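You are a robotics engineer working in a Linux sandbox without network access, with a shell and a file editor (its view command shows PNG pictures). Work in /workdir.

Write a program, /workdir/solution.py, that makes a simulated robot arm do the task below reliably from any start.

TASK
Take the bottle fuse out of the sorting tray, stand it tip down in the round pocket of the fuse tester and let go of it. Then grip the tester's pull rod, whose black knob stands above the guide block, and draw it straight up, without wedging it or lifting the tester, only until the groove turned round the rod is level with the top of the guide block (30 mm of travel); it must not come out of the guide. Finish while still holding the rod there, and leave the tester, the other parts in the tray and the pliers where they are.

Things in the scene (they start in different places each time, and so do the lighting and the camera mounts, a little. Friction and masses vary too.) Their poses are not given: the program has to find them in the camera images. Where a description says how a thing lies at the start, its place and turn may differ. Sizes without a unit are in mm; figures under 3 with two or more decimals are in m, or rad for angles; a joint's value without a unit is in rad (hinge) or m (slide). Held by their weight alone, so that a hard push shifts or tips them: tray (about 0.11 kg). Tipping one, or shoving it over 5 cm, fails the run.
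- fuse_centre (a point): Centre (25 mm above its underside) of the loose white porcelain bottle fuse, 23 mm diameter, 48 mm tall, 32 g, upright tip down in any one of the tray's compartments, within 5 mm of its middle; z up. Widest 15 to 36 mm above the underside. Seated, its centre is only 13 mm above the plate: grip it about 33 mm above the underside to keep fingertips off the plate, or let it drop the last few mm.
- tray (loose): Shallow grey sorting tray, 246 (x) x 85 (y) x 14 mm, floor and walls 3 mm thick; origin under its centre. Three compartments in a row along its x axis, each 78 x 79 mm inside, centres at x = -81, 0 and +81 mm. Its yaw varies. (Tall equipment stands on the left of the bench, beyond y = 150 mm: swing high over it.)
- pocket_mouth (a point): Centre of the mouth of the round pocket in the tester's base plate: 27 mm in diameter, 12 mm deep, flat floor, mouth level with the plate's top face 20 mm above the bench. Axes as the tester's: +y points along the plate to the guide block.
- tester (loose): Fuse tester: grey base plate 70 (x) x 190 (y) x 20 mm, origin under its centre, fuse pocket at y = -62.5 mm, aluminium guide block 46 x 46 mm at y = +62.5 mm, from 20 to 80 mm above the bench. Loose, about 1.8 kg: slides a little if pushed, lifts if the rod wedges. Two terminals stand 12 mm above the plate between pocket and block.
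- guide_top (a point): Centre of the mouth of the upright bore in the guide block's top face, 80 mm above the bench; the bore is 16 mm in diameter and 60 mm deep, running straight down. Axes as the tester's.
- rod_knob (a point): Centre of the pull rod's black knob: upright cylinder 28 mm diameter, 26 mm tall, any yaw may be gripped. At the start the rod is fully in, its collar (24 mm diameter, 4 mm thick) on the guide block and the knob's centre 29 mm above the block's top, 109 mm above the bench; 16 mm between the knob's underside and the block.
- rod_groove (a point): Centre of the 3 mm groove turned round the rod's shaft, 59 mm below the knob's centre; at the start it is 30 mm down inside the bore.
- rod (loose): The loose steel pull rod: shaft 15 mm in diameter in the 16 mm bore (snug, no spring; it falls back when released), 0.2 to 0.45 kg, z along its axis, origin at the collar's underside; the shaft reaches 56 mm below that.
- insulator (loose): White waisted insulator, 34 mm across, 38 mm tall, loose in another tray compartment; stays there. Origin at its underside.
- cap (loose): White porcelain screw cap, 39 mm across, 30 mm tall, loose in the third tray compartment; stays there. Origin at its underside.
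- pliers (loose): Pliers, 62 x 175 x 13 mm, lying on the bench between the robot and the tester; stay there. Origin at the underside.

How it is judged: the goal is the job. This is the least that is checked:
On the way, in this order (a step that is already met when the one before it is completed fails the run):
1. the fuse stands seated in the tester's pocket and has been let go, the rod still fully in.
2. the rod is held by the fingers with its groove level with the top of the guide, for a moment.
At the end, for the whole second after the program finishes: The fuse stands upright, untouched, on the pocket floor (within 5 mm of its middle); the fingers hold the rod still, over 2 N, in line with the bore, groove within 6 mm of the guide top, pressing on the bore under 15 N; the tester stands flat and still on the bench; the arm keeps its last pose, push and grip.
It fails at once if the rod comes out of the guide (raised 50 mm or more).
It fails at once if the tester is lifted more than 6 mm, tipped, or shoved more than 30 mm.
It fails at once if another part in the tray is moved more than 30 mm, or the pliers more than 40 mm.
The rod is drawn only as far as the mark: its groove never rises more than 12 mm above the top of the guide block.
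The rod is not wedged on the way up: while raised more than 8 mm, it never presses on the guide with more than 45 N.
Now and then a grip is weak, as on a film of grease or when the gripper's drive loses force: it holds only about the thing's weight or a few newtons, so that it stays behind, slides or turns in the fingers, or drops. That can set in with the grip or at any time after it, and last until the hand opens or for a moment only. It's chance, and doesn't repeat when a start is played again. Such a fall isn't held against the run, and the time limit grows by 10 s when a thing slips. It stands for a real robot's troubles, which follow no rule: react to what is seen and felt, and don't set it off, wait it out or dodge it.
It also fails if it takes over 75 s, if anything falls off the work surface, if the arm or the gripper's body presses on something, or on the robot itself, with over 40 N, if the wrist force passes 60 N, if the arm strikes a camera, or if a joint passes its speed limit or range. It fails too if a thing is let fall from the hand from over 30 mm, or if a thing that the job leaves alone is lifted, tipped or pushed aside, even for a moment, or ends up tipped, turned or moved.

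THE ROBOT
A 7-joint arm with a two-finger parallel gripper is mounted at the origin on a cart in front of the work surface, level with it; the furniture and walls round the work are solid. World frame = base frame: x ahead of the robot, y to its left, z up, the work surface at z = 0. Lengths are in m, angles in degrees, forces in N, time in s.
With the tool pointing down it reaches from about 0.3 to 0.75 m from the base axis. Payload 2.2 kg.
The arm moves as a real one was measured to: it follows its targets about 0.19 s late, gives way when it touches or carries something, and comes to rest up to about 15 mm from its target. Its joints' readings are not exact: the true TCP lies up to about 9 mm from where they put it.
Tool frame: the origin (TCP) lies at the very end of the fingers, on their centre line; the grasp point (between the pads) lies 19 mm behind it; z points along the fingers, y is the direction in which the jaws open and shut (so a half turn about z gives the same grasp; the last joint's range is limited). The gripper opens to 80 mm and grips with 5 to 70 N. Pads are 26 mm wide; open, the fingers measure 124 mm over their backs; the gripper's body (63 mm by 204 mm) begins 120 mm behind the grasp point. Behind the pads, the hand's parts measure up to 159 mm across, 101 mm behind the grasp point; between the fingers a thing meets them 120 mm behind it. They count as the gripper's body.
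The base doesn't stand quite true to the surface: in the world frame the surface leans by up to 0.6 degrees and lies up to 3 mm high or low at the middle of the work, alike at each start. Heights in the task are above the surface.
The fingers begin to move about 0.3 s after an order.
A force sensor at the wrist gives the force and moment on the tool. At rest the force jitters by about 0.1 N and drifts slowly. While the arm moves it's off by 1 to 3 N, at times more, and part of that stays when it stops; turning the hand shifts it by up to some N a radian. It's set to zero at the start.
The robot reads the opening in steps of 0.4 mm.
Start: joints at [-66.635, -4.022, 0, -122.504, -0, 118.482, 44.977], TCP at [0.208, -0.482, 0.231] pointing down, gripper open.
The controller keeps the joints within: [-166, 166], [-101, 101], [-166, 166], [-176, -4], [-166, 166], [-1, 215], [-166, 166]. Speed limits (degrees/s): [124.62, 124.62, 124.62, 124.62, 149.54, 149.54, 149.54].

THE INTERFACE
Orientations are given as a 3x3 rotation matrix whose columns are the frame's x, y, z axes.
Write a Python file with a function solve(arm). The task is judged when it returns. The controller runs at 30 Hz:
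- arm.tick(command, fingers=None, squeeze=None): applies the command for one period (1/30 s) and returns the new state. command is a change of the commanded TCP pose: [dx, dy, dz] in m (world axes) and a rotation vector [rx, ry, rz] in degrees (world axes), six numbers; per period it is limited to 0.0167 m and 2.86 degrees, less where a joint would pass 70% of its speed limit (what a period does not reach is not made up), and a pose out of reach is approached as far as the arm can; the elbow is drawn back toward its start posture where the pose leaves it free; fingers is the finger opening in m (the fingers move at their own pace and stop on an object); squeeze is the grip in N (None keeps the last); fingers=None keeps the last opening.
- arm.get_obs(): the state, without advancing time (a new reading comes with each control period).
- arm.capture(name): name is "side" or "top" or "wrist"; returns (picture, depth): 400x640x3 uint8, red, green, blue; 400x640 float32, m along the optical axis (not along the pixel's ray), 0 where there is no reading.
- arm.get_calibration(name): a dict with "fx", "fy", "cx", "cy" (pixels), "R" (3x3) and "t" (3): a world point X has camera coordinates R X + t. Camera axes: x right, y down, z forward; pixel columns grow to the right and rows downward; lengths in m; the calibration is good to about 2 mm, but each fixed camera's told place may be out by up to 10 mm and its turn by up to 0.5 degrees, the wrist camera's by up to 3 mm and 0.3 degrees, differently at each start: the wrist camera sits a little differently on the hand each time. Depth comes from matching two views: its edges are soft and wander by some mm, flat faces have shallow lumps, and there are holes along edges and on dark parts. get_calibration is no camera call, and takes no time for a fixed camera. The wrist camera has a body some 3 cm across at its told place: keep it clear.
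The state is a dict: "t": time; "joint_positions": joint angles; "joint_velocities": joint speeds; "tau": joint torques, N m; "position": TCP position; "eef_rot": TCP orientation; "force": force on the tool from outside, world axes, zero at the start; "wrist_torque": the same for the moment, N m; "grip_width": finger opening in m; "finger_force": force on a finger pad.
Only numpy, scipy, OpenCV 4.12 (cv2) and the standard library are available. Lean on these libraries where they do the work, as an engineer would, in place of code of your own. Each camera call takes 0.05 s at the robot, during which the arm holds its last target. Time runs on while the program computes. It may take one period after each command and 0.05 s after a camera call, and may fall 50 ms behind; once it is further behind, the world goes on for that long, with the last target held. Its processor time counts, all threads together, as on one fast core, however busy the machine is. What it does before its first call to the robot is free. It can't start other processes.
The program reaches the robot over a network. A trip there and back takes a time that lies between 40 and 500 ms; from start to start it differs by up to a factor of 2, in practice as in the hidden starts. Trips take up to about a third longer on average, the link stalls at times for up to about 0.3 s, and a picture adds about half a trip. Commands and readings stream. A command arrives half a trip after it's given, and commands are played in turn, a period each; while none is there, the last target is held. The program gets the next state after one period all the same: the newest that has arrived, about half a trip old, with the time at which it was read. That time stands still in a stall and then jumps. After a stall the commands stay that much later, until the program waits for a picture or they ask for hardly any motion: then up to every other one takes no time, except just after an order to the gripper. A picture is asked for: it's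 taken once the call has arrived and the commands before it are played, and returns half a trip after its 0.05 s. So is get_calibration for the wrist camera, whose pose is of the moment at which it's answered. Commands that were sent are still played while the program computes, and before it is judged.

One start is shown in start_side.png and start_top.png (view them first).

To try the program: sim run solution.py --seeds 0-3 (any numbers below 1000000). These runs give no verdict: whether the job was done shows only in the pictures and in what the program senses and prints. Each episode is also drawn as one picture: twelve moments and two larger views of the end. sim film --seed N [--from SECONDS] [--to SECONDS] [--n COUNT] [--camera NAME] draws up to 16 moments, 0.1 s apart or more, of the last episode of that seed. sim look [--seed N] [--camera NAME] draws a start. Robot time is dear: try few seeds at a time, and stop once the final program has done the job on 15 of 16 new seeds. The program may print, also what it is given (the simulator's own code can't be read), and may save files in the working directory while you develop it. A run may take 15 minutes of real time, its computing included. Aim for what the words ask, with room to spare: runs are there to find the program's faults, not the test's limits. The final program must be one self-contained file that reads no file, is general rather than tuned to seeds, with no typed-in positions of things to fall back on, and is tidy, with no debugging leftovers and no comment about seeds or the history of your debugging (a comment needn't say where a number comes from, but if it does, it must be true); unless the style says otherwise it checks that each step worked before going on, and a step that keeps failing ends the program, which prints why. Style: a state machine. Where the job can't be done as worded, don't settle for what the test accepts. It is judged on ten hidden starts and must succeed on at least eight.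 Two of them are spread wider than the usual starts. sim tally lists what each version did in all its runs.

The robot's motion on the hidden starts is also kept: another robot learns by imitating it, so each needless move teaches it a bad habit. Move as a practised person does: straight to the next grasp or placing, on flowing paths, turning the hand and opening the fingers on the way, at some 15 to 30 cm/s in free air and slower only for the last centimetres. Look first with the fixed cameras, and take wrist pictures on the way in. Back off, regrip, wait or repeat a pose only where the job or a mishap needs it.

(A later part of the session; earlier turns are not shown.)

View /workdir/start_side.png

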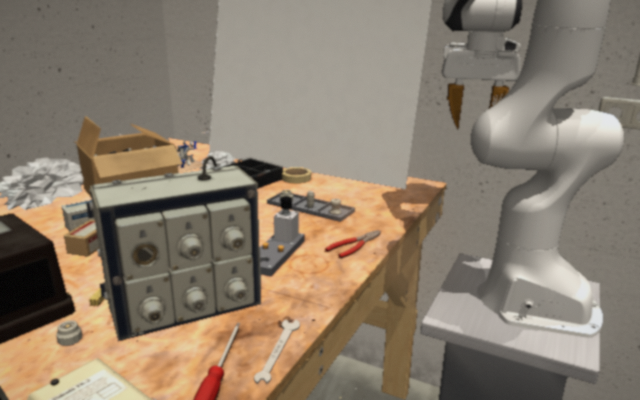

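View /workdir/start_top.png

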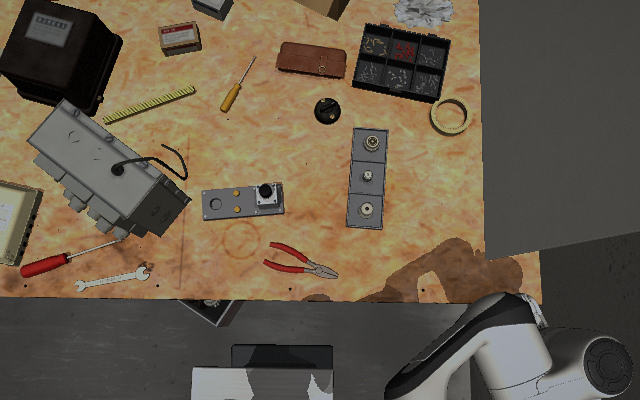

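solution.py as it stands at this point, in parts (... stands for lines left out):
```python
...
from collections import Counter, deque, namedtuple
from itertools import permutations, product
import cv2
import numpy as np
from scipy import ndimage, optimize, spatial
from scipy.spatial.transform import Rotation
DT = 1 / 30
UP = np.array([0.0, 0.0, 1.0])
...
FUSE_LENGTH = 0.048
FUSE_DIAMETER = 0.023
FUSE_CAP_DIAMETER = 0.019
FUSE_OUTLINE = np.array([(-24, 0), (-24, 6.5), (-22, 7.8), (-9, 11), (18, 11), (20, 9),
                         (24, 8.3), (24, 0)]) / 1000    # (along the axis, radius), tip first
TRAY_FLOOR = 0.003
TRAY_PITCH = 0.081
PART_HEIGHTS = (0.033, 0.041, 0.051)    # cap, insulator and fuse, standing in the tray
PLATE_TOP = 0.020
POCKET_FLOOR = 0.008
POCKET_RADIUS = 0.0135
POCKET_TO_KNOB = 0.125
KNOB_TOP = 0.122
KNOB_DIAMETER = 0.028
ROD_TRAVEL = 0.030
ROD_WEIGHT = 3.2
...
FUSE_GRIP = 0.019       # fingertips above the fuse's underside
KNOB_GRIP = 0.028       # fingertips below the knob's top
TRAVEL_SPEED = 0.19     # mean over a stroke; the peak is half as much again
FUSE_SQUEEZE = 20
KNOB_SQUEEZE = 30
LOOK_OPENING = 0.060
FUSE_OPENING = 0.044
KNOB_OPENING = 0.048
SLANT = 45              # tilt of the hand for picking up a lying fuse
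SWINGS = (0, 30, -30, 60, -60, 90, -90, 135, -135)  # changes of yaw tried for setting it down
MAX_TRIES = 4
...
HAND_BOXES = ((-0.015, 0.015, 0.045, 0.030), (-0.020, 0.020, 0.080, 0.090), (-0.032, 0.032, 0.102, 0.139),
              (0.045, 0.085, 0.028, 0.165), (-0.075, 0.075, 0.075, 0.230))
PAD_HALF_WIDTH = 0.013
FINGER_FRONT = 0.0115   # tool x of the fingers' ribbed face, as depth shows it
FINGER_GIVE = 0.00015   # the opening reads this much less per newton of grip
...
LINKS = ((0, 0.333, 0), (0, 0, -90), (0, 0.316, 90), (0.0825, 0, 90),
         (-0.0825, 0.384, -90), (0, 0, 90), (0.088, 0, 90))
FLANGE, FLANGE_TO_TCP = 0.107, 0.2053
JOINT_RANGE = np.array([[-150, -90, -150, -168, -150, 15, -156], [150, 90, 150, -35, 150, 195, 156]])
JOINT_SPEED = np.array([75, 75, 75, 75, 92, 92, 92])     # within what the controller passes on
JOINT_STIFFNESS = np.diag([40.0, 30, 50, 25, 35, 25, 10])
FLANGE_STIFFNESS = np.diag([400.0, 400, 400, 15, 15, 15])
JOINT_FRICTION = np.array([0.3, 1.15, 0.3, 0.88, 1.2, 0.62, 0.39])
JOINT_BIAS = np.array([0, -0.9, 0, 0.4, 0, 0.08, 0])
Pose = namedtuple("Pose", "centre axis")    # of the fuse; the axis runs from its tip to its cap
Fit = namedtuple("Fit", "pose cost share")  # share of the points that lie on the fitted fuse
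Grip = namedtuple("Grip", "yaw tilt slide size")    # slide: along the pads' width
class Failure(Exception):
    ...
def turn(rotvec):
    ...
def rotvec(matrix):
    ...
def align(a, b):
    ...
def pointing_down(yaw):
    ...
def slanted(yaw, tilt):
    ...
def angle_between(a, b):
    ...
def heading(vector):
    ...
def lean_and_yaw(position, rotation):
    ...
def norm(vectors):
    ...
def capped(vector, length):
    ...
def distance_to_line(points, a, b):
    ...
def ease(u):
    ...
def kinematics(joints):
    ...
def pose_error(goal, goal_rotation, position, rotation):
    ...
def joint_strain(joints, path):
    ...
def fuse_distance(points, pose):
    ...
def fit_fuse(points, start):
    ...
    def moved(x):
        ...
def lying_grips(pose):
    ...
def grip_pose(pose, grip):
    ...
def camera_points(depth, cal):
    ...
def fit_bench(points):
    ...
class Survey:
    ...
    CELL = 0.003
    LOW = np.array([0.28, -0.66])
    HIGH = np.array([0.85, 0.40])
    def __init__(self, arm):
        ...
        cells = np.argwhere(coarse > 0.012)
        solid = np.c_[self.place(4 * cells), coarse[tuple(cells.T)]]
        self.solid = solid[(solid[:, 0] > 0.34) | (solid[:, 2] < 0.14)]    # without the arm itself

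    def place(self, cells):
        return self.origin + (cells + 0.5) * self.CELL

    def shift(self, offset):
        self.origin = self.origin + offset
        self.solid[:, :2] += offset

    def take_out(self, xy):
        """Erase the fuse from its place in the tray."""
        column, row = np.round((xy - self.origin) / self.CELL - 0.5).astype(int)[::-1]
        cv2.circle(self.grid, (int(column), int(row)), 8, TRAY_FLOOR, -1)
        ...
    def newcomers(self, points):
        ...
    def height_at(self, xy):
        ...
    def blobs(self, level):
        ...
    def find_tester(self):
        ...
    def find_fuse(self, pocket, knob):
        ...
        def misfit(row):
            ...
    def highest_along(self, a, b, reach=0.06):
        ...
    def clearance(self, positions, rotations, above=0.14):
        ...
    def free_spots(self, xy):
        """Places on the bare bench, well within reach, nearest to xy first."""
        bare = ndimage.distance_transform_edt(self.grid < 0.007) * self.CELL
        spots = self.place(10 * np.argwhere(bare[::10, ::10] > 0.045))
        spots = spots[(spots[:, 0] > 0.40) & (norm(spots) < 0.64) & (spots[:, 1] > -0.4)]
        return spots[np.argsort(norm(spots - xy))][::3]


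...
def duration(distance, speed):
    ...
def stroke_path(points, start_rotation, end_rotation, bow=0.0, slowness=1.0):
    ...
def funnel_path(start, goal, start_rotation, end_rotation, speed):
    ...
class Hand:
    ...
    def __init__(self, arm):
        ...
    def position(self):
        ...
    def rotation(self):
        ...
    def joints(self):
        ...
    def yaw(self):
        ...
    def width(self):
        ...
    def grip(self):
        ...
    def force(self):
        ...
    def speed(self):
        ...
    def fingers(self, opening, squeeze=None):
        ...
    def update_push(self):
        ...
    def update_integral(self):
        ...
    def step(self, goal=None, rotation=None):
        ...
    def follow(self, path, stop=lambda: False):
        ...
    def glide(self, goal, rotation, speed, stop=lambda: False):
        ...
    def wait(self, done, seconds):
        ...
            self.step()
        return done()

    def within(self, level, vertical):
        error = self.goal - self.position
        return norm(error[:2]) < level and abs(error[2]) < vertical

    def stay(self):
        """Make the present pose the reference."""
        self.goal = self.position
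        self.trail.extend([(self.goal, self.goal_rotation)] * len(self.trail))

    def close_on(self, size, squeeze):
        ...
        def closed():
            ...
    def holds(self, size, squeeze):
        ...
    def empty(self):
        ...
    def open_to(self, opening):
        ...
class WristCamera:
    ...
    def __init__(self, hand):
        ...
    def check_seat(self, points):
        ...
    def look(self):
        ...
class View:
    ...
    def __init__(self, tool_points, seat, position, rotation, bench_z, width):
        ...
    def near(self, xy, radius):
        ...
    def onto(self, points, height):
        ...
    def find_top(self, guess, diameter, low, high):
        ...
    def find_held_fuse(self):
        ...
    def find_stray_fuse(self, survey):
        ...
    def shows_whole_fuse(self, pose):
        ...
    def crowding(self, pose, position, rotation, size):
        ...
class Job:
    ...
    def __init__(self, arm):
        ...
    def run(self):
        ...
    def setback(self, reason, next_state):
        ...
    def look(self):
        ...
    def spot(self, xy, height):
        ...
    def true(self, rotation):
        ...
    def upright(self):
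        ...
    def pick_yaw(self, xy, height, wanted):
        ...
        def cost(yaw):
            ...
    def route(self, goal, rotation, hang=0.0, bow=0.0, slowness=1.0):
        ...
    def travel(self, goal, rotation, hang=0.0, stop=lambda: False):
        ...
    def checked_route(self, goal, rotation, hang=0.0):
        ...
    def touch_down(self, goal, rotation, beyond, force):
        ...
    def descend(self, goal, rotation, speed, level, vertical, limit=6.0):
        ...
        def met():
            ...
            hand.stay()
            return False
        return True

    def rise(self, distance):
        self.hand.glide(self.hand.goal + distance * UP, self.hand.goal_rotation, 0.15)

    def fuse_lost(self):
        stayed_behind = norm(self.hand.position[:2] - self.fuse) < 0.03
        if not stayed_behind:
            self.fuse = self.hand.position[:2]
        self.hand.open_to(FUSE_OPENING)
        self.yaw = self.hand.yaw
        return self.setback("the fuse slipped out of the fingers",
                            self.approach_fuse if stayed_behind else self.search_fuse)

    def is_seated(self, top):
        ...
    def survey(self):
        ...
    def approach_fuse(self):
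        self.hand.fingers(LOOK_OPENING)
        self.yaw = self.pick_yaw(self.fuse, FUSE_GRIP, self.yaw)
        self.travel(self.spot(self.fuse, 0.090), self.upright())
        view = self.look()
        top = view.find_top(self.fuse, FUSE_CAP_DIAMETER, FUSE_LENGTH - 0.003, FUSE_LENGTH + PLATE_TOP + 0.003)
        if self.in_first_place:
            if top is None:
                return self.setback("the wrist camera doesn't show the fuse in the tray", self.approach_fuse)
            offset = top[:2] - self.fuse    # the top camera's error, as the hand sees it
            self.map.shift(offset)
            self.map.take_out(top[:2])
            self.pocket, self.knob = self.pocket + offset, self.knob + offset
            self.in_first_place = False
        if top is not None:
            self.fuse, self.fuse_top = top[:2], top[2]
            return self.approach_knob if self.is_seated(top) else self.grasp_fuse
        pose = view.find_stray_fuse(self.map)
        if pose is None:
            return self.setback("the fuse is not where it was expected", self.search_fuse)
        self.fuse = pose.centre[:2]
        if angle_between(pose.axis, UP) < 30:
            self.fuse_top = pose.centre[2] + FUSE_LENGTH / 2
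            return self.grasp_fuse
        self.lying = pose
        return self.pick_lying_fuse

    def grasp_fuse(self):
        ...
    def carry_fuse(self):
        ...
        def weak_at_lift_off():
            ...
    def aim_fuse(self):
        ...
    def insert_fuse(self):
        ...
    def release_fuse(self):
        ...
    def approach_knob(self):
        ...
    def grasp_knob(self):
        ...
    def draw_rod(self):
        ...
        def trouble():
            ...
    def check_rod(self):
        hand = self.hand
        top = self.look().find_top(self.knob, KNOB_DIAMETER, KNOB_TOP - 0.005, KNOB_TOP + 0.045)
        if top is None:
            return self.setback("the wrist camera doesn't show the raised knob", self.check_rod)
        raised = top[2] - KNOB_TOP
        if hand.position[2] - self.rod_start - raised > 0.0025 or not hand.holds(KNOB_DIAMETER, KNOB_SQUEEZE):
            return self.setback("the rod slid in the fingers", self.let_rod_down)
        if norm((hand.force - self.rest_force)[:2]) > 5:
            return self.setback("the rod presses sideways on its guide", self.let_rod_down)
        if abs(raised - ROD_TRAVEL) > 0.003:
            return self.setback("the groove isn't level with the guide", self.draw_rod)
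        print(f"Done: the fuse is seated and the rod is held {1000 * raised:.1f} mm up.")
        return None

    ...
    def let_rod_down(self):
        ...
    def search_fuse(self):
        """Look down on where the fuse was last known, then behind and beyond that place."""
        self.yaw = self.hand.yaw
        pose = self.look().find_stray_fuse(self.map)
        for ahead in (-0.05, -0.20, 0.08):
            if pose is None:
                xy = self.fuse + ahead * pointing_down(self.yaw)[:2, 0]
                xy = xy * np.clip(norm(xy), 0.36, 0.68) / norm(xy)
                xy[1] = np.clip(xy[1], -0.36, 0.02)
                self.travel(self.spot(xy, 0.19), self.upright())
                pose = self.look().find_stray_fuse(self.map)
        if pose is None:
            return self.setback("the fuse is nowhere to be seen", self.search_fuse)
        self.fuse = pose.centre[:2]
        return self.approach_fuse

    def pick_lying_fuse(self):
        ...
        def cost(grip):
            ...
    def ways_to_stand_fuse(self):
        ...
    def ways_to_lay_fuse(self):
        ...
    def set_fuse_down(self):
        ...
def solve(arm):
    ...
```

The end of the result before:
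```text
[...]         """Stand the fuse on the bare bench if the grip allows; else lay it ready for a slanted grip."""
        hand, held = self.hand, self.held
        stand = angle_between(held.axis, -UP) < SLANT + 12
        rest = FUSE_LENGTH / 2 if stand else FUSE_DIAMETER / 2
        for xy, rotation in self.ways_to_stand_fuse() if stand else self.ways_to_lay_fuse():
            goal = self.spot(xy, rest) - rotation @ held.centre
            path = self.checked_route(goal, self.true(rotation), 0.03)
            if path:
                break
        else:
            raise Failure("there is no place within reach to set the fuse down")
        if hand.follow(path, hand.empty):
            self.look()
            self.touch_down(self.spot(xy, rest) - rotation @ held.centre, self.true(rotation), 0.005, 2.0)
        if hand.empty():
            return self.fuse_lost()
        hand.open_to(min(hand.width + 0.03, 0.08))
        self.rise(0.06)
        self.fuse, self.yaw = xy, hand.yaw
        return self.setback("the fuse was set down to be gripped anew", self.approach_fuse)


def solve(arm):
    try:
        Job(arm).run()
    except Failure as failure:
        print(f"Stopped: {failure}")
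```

```bash
cd /workdir; python3 - <<'E'
s=open('solution.py').read()
def rep(a,b):
    global s
    assert s.count(a)==1,(s.count(a),a)
    s=s.replace(a,b)
def between(a,b,new):
    global s
    i=s.index(a);j=s.index(b,i);s=s[:i]+new+s[j:]
between("            if pose is None:\n                xy = self.fuse + ahead","        if pose is None:\n            return self.setback(\"the fuse is nowhere",'''            xy = self.fuse + ahead * pointing_down(self.yaw)[:2, 0]
            goal = self.spot(xy * np.clip(norm(xy), 0.36, 0.68) / norm(xy), 0.19)
            if pose is None and self.map.clearance([goal], [self.upright()]) > 0.03:
                self.travel(goal, self.upright())
                pose = self.look().find_stray_fuse(self.map)
''')
rep(" & (spots[:, 1] > -0.4)]","]")
rep('''            return self.setback("the wrist camera doesn't show the raised knob", self.check_rod)''','''            return self.setback("the wrist camera doesn't show the raised knob", self.let_rod_down)''')
rep("    def fuse_lost(self):\n",'    def fuse_lost(self):\n        """The fingers have closed on nothing: the fuse stayed behind, or fell on the way."""\n')
rep("    def shift(self, offset):\n",'    def shift(self, offset):\n        """Move the whole map sideways."""\n')
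rep("    def stay(self):",'    def stay(self):') 
open('solution.py','w').write(s)
E
sed -n 335,625p solution.py; sim run solution.py --seeds 100-103
```

```text
        tall = self.solid[self.solid[:, 2] > above]
        tall = tall[distance_to_line(tall[:, :2], positions[0][:2], positions[-1][:2]) < 0.35]
        tall = np.vstack([tall, tall * [1, 1, 0.6]])
        least = 1.0
        for position, rotation in zip(positions, rotations):
            x, y, z = ((tall - position) @ rotation).T
            for back, front, half, behind in HAND_BOXES:
                gaps = np.c_[np.maximum(back - x, x - front), np.abs(y) - half, z + behind]
                least = norm(gaps.clip(0)).min(initial=least)
        return least

    def free_spots(self, xy):
        """Places on the bare bench, well within reach, nearest to xy first."""
        bare = ndimage.distance_transform_edt(self.grid < 0.007) * self.CELL
        spots = self.place(10 * np.argwhere(bare[::10, ::10] > 0.045))
        spots = spots[(spots[:, 0] > 0.40) & (norm(spots) < 0.64)]
        return spots[np.argsort(norm(spots - xy))][::3]


# ---------------------------------------------------------------- motion

def duration(distance, speed):
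    """Time for an eased stroke at a given mean speed, and with gentle acceleration."""
    return max(distance / speed, np.sqrt(5 * distance), DT)


def stroke_path(points, start_rotation, end_rotation, bow=0.0, slowness=1.0):
    """Poses, one per period, along eased strokes that overlap so that corners are rounded.

    The hand turns during the longest level stroke, which can be bowed toward +y.
    """
    steps = np.diff(points, axis=0)
    lean, yaw = lean_and_yaw(points[0], start_rotation)
    end_lean, end_yaw = lean_and_yaw(points[-1], end_rotation)
    main = np.argmax(norm(steps[:, :2]) + 1e-3 * norm(steps))
    spans = [duration(norm(step), TRAVEL_SPEED) for step in steps]
    spans[main] = slowness * max(spans[main], np.hypot(end_yaw - yaw, 1.3 * norm(end_lean - lean)) / 50)
    starts = [0.0]
    for before, after in zip(spans, spans[1:]):
        starts.append(starts[-1] + before - min(0.4, before / 2, after / 2))
    times = np.arange(DT, starts[-1] + spans[-1] + DT, DT)
    progress = ease((times[:, None] - starts) / spans)
    positions = points[0] + progress @ steps
    positions[:, 1] += bow * np.sin(np.pi * progress[:, main])
    turned = progress[:, main, None]
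    return positions, turn(lean + turned * (end_lean - lean)) @ pointing_down(yaw + turned * (end_yaw - yaw))


def funnel_path(start, goal, start_rotation, end_rotation, speed):
    """Poses along one stroke that is lined up over the goal half way and ends straight up or down."""
    span = duration(norm(goal - start), speed)
    share = np.arange(DT, span + DT, DT)[:, None] / span
    spin = rotvec(end_rotation @ start_rotation.T)
    return (start + ease(share * [2, 2, 1]) * (goal - start),
            turn(ease(2 * share) * spin) @ start_rotation)


class Hand:
    """Follows reference poses, and trims out the arm's sag and friction on the way."""

    def __init__(self, arm):
        self.arm = arm
        self.state = arm.get_obs()
        self.goal, self.goal_rotation = self.position, self.rotation
        self.sent, self.sent_rotation = self.position, self.rotation
        self.trail = deque([(self.goal, self.goal_rotation)] * 16, maxlen=16)
        self.recent = deque([self.state] * 4, maxlen=4)
        self.integral, self.push = np.zeros(6), np.zeros(6)
        self.load = 0.0             # weight carried
        self.order = {}

    @property
    def position(self):
        return np.array(self.state["position"])

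    @property
    def rotation(self):
        return np.array(self.state["eef_rot"])

    @property
    def joints(self):
        return np.array(self.state["joint_positions"])

    @property
    def yaw(self):
        return lean_and_yaw(self.goal, self.goal_rotation)[1]

    @property
    def width(self):
        return self.state["grip_width"]

    @property
    def grip(self):
        return np.median([state["finger_force"] for state in self.recent][-3:])

    @property
    def force(self):
        return np.mean([state["force"] for state in self.recent], axis=0)

    @property
    def speed(self):
        first, last = self.recent[0], self.recent[-1]
        return norm(last["position"] - first["position"]) / max(last["t"] - first["t"], DT)

    def fingers(self, opening, squeeze=None):
        """Send a gripper order with the next period."""
        self.order = {"fingers": opening, "squeeze": squeeze}

    def update_push(self):
        """Offset the target by enough to carry the load and most of each joint's friction."""
        _, _, at_tcp, at_flange = kinematics(self.joints)
        coasting = 0.1 * at_tcp @ np.radians(self.state["joint_velocities"])
        to_go = pose_error(self.goal, self.goal_rotation, self.position, self.rotation) - coasting
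        direction = (np.degrees(np.linalg.pinv(at_tcp) @ to_go) / 0.25).clip(-1, 1)
        torque = 0.85 * JOINT_FRICTION * direction + JOINT_BIAS + self.load * at_tcp[2]
        stiffness = JOINT_STIFFNESS + at_flange.T @ FLANGE_STIFFNESS @ at_flange
        self.push += 0.5 * (at_tcp @ np.linalg.solve(stiffness, torque) - self.push)

    def update_integral(self):
        """Integrate the distance to the stretch of reference that the lagging arm should be on."""
        points = np.array([pose[0] for pose in self.trail])
        rotations = np.array([pose[1] for pose in self.trail])
        pace = norm(points[-1] - points[0]) / (len(points) * DT)
        steps = np.diff(points[:-3], axis=0)
        errors = points[:-4] - self.position
        along = (-(errors * steps).sum(1) / np.maximum((steps * steps).sum(1), 1e-12)).clip(0, 1)
        error = min(errors + along[:, None] * steps, key=norm)
        error_turn = min(rotvec(rotations[:-3] @ self.rotation.T), key=norm)
        error = np.r_[error.clip(-0.003, 0.003), np.radians(error_turn.clip(-0.6, 0.6))]
        limit = np.array([0.015] * 3 + [0.05] * 3)
        self.integral = (self.integral + 1.1 * DT * error / (1 + (pace / 0.04) ** 2)).clip(-limit, limit)

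    def step(self, goal=None, rotation=None):
        """One control period toward the given pose, or holding the last one."""
        if goal is not None:
            self.goal, self.goal_rotation = goal, rotation
        self.trail.append((self.goal, self.goal_rotation))
        self.update_push()
        trim = self.integral + self.push
        shift = capped(self.goal + trim[:3] - self.sent, 0.012)
        spin = capped(rotvec(turn(np.degrees(trim[3:])) @ self.goal_rotation @ self.sent_rotation.T), 2.7)
        self.state = self.arm.tick(np.r_[shift, spin], **self.order)
        self.sent, self.sent_rotation, self.order = self.sent + shift, turn(spin) @ self.sent_rotation, {}
        if self.state["t"] > self.recent[-1]["t"]:
            self.recent.append(self.state)
            self.update_integral()

    def follow(self, path, stop=lambda: False):
        """Run through the poses. False if stop() cut the move short."""
        for pose in zip(*path):
            self.step(*pose)
            if stop():
                return False
        return True

    def glide(self, goal, rotation, speed, stop=lambda: False):
        return self.follow(funnel_path(self.goal, goal, self.goal_rotation, rotation, speed), stop)

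    def wait(self, done, seconds):
        """Hold the reference until done(). False if that takes too long."""
        for _ in range(round(seconds / DT)):
            if done():
                return True
            self.step()
        return done()

    def within(self, level, vertical):
        error = self.goal - self.position
        return norm(error[:2]) < level and abs(error[2]) < vertical

    def stay(self):
        """Make the present pose the reference."""
        self.goal = self.position
        self.trail.extend([(self.goal, self.goal_rotation)] * len(self.trail))

    def close_on(self, size, squeeze):
        """Close the fingers. True if they have a firm hold of something of that size."""
        self.fingers(0.0, squeeze)

        def closed():
            widths = [state["grip_width"] for state in self.recent]
            return np.ptp(widths) < 0.0005 and self.width < size + 0.004

        self.wait(closed, 1.8)
        return self.holds(size, squeeze)

    def holds(self, size, squeeze):
        return self.grip > squeeze / 2 and abs(self.width + FINGER_GIVE * self.grip - size) < 0.0045

    def empty(self):
        return self.width < 0.010

    def open_to(self, opening):
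        """Open the fingers. True once they are nearly there."""
        self.fingers(opening)
        return self.wait(lambda: self.width > opening - 0.006, 1.8)


# ---------------------------------------------------------------- wrist camera

class WristCamera:
    """Takes depth pictures, corrected for the camera's seat and for the hand's true tilt."""

    def __init__(self, hand):
        self.hand = hand
        self.cal = hand.arm.get_calibration("wrist")
        self.mount = hand.rotation.T @ self.cal["R"].T
        self.seat = hand.rotation.T @ (-self.cal["R"].T @ self.cal["t"] - hand.position)
        self.seat_checked = False
        self.level = np.eye(3)      # true orientation = level @ reported orientation

    def check_seat(self, points):
        """Shift the camera's told place until the open fingers appear where they are."""
        x, y, z = points.T
        shanks = (z > -0.06) & (z < -0.015) & (np.abs(x) < 0.02)
        fronts, middles = [], []
        for side in (1, -1):
            outward = side * y - self.hand.width / 2
            front = np.median(x[shanks & (outward > 0.004) & (outward < 0.012)])
            pad = shanks & (np.abs(outward) < 0.006) & (np.abs(x - front + 0.010) < 0.006)
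            fronts.append(front)
            middles.append(np.median(y[pad]))
        shift = np.array([FINGER_FRONT - np.mean(fronts), -np.mean(middles), 0])
        self.seat_checked = True
        return np.nan_to_num(shift).clip(-0.005, 0.005)

    def look(self):
        hand = self.hand
        hand.wait(lambda: hand.speed < 0.02 and hand.within(0.006, 0.006), 1.2)
        _, depth = hand.arm.capture("wrist")
        hand.state = hand.arm.get_obs()
        points = camera_points(depth, self.cal) @ self.mount.T
        if not self.seat_checked:
            self.seat += self.check_seat(points + self.seat)
        points += self.seat
        plane = fit_bench(points @ (self.level @ hand.rotation).T + hand.position)
        normal = np.r_[-plane[:2], 1] / np.hypot(1, norm(plane[:2]))
        self.level = align(normal, UP) @ self.level
        hand_height = normal[2] * (hand.position[2] - plane @ np.r_[hand.position[:2], 1])
        return View(points, self.seat, np.r_[hand.position[:2], hand_height],
                    self.level @ hand.rotation, hand.position[2] - hand_height, hand.width)


class View:
    """A wrist picture as points whose z is the height above the bench."""

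    def __init__(self, tool_points, seat, position, rotation, bench_z, width):
        self.position, self.rotation, self.bench_z = position, rotation, bench_z
        x, y, z = tool_points.T
        finger = (z < 0.006) & (np.abs(y) > width / 2 - 0.002) & (np.abs(x) < 0.03)
        self.points = tool_points[~finger] @ rotation.T + position
        self.eye = rotation @ seat + position

    def near(self, xy, radius):
        return self.points[norm(self.points[:, :2] - xy) < radius]

    def onto(self, points, height):
        """Where the points' lines of sight cross the given height."""
        rays = points - self.eye
        return self.eye[:2] + rays[:, :2] * ((height - self.eye[2]) / rays[:, 2:])

    def find_top(self, guess, diameter, low, high):
        """Centre of the top face of an upright round thing, between heights low and high."""
        points = self.near(guess, 0.04)
        levels = np.arange(low, high, 0.0005)
        counts = (np.abs(points[:, 2] - levels[:, None]) < 0.0015).sum(1)
        if counts.max() < 40:
            return None
        face = points[np.abs(points[:, 2] - levels[counts.argmax()]) < 0.0025]
        face = face[norm(face[:, :2] - np.median(face[:, :2], axis=0)) < 0.8 * diameter]
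        if len(face) < 40:
            return None
        height = np.median(face[:, 2])
        outline = cv2.moments(cv2.convexHull(1000 * self.onto(face, height).astype(np.float32)))
        seen = 2 * np.sqrt(outline["m00"] / np.pi) / 1000
        if not (low < height < high and abs(seen / diameter - 1) < 0.25):
            return None
        return np.r_[np.array([outline["m10"], outline["m01"]]) / outline["m00"] / 1000, height]

    def find_held_fuse(self):
        """Pose, in the tool frame, of the fuse between the fingers."""
        points = (self.points - self.position) @ self.rotation
        x, y, z = points.T
        points = points[(np.abs(y) < 0.008) & (np.abs(x) < 0.045) & (z > -0.05) & (z < 0.03)]
        if len(points) < 100:
            return None
        crest = np.median(points, axis=0) * [1, 0, 1]
        fits = []
        for angle in (0, -40, 40, -80, 80):
            axis = turn([0, angle, 0]) @ -UP
            fits.append(fit_fuse(points, Pose(crest + (0.011 + 0.009 * axis[2] ** 2) * UP, axis)))
seed 100: stopped at 7.72 s: the program stopped with an error, or used up its computing time (7.72 s, 0.05 s of it while the program computed)
  peaks (forces smoothed over 0.04 s; joint_speed as a share of its limit): {'wrist_N': 1.36, 'joint_speed': 0.22}
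  printed:
    Traceback (most recent call last):
      File "/workdir/solution.py", line 1089, in solve
        Job(arm).run()
        ~~~~~~~~~~~~^^
      File "/workdir/solution.py", line 706, in run
        state = state()
      File "/workdir/solution.py", line 893, in aim_fuse
        pocket = view.find_pocket(self.pocket)
                 ^^^^^^^^^^^^^^^^
    AttributeError: 'View' object has no attribute 'find_pocket'
seed 101: stopped at 6.87 s: the program stopped with an error, or used up its computing time (6.87 s)
  peaks (forces smoothed over 0.04 s; joint_speed as a share of its limit): {'wrist_N': 1.6, 'joint_speed': 0.29}
  printed:
    Traceback (most recent call last):
      File "/workdir/solution.py", line 1089, in solve
        Job(arm).run()
        ~~~~~~~~~~~~^^
      File "/workdir/solution.py", line 706, in run
        state = state()
      File "/workdir/solution.py", line 893, in aim_fuse
        pocket = view.find_pocket(self.pocket)
                 ^^^^^^^^^^^^^^^^
    AttributeError: 'View' object has no attribute 'find_pocket'
seed 102: stopped at 7.47 s: the program stopped with an error, or used up its computing time (7.47 s)
  peaks (forces smoothed over 0.04 s; joint_speed as a share of its limit): {'wrist_N': 1.53, 'joint_speed': 0.22}
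  printed:
    Traceback (most recent call last):
      File "/workdir/solution.py", line 1089, in solve
        Job(arm).run()
        ~~~~~~~~~~~~^^
      File "/workdir/solution.py", line 706, in run
        state = state()
      File "/workdir/solution.py", line 893, in aim_fuse
        pocket = view.find_pocket(self.pocket)
                 ^^^^^^^^^^^^^^^^
    AttributeError: 'View' object has no attribute 'find_pocket'
seed 103: stopped at 9.12 s: the program stopped with an error, or used up its computing time (9.12 s, 0.05 s of it while the program computed)
  peaks (forces smoothed over 0.04 s; joint_speed as a share of its limit): {'wrist_N': 1.58, 'joint_speed': 0.33}
  printed:
    Traceback (most recent call last):
      File "/workdir/solution.py", line 1089, in solve
        Job(arm).run()
        ~~~~~~~~~~~~^^
      File "/workdir/solution.py", line 706, in run
        state = state()
      File "/workdir/solution.py", line 893, in aim_fuse
        pocket = view.find_pocket(self.pocket)
                 ^^^^^^^^^^^^^^^^
    AttributeError: 'View' object has no attribute 'find_pocket'
seed 100 drawn, picture: /workdir/pics/film_33_100.png
seed 101 drawn, picture: /workdir/pics/film_33_101.png
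seed 102 drawn, picture: /workdir/pics/film_33_102.png
seed 103 drawn, picture: /workdir/pics/film_33_103.png
4 run
```

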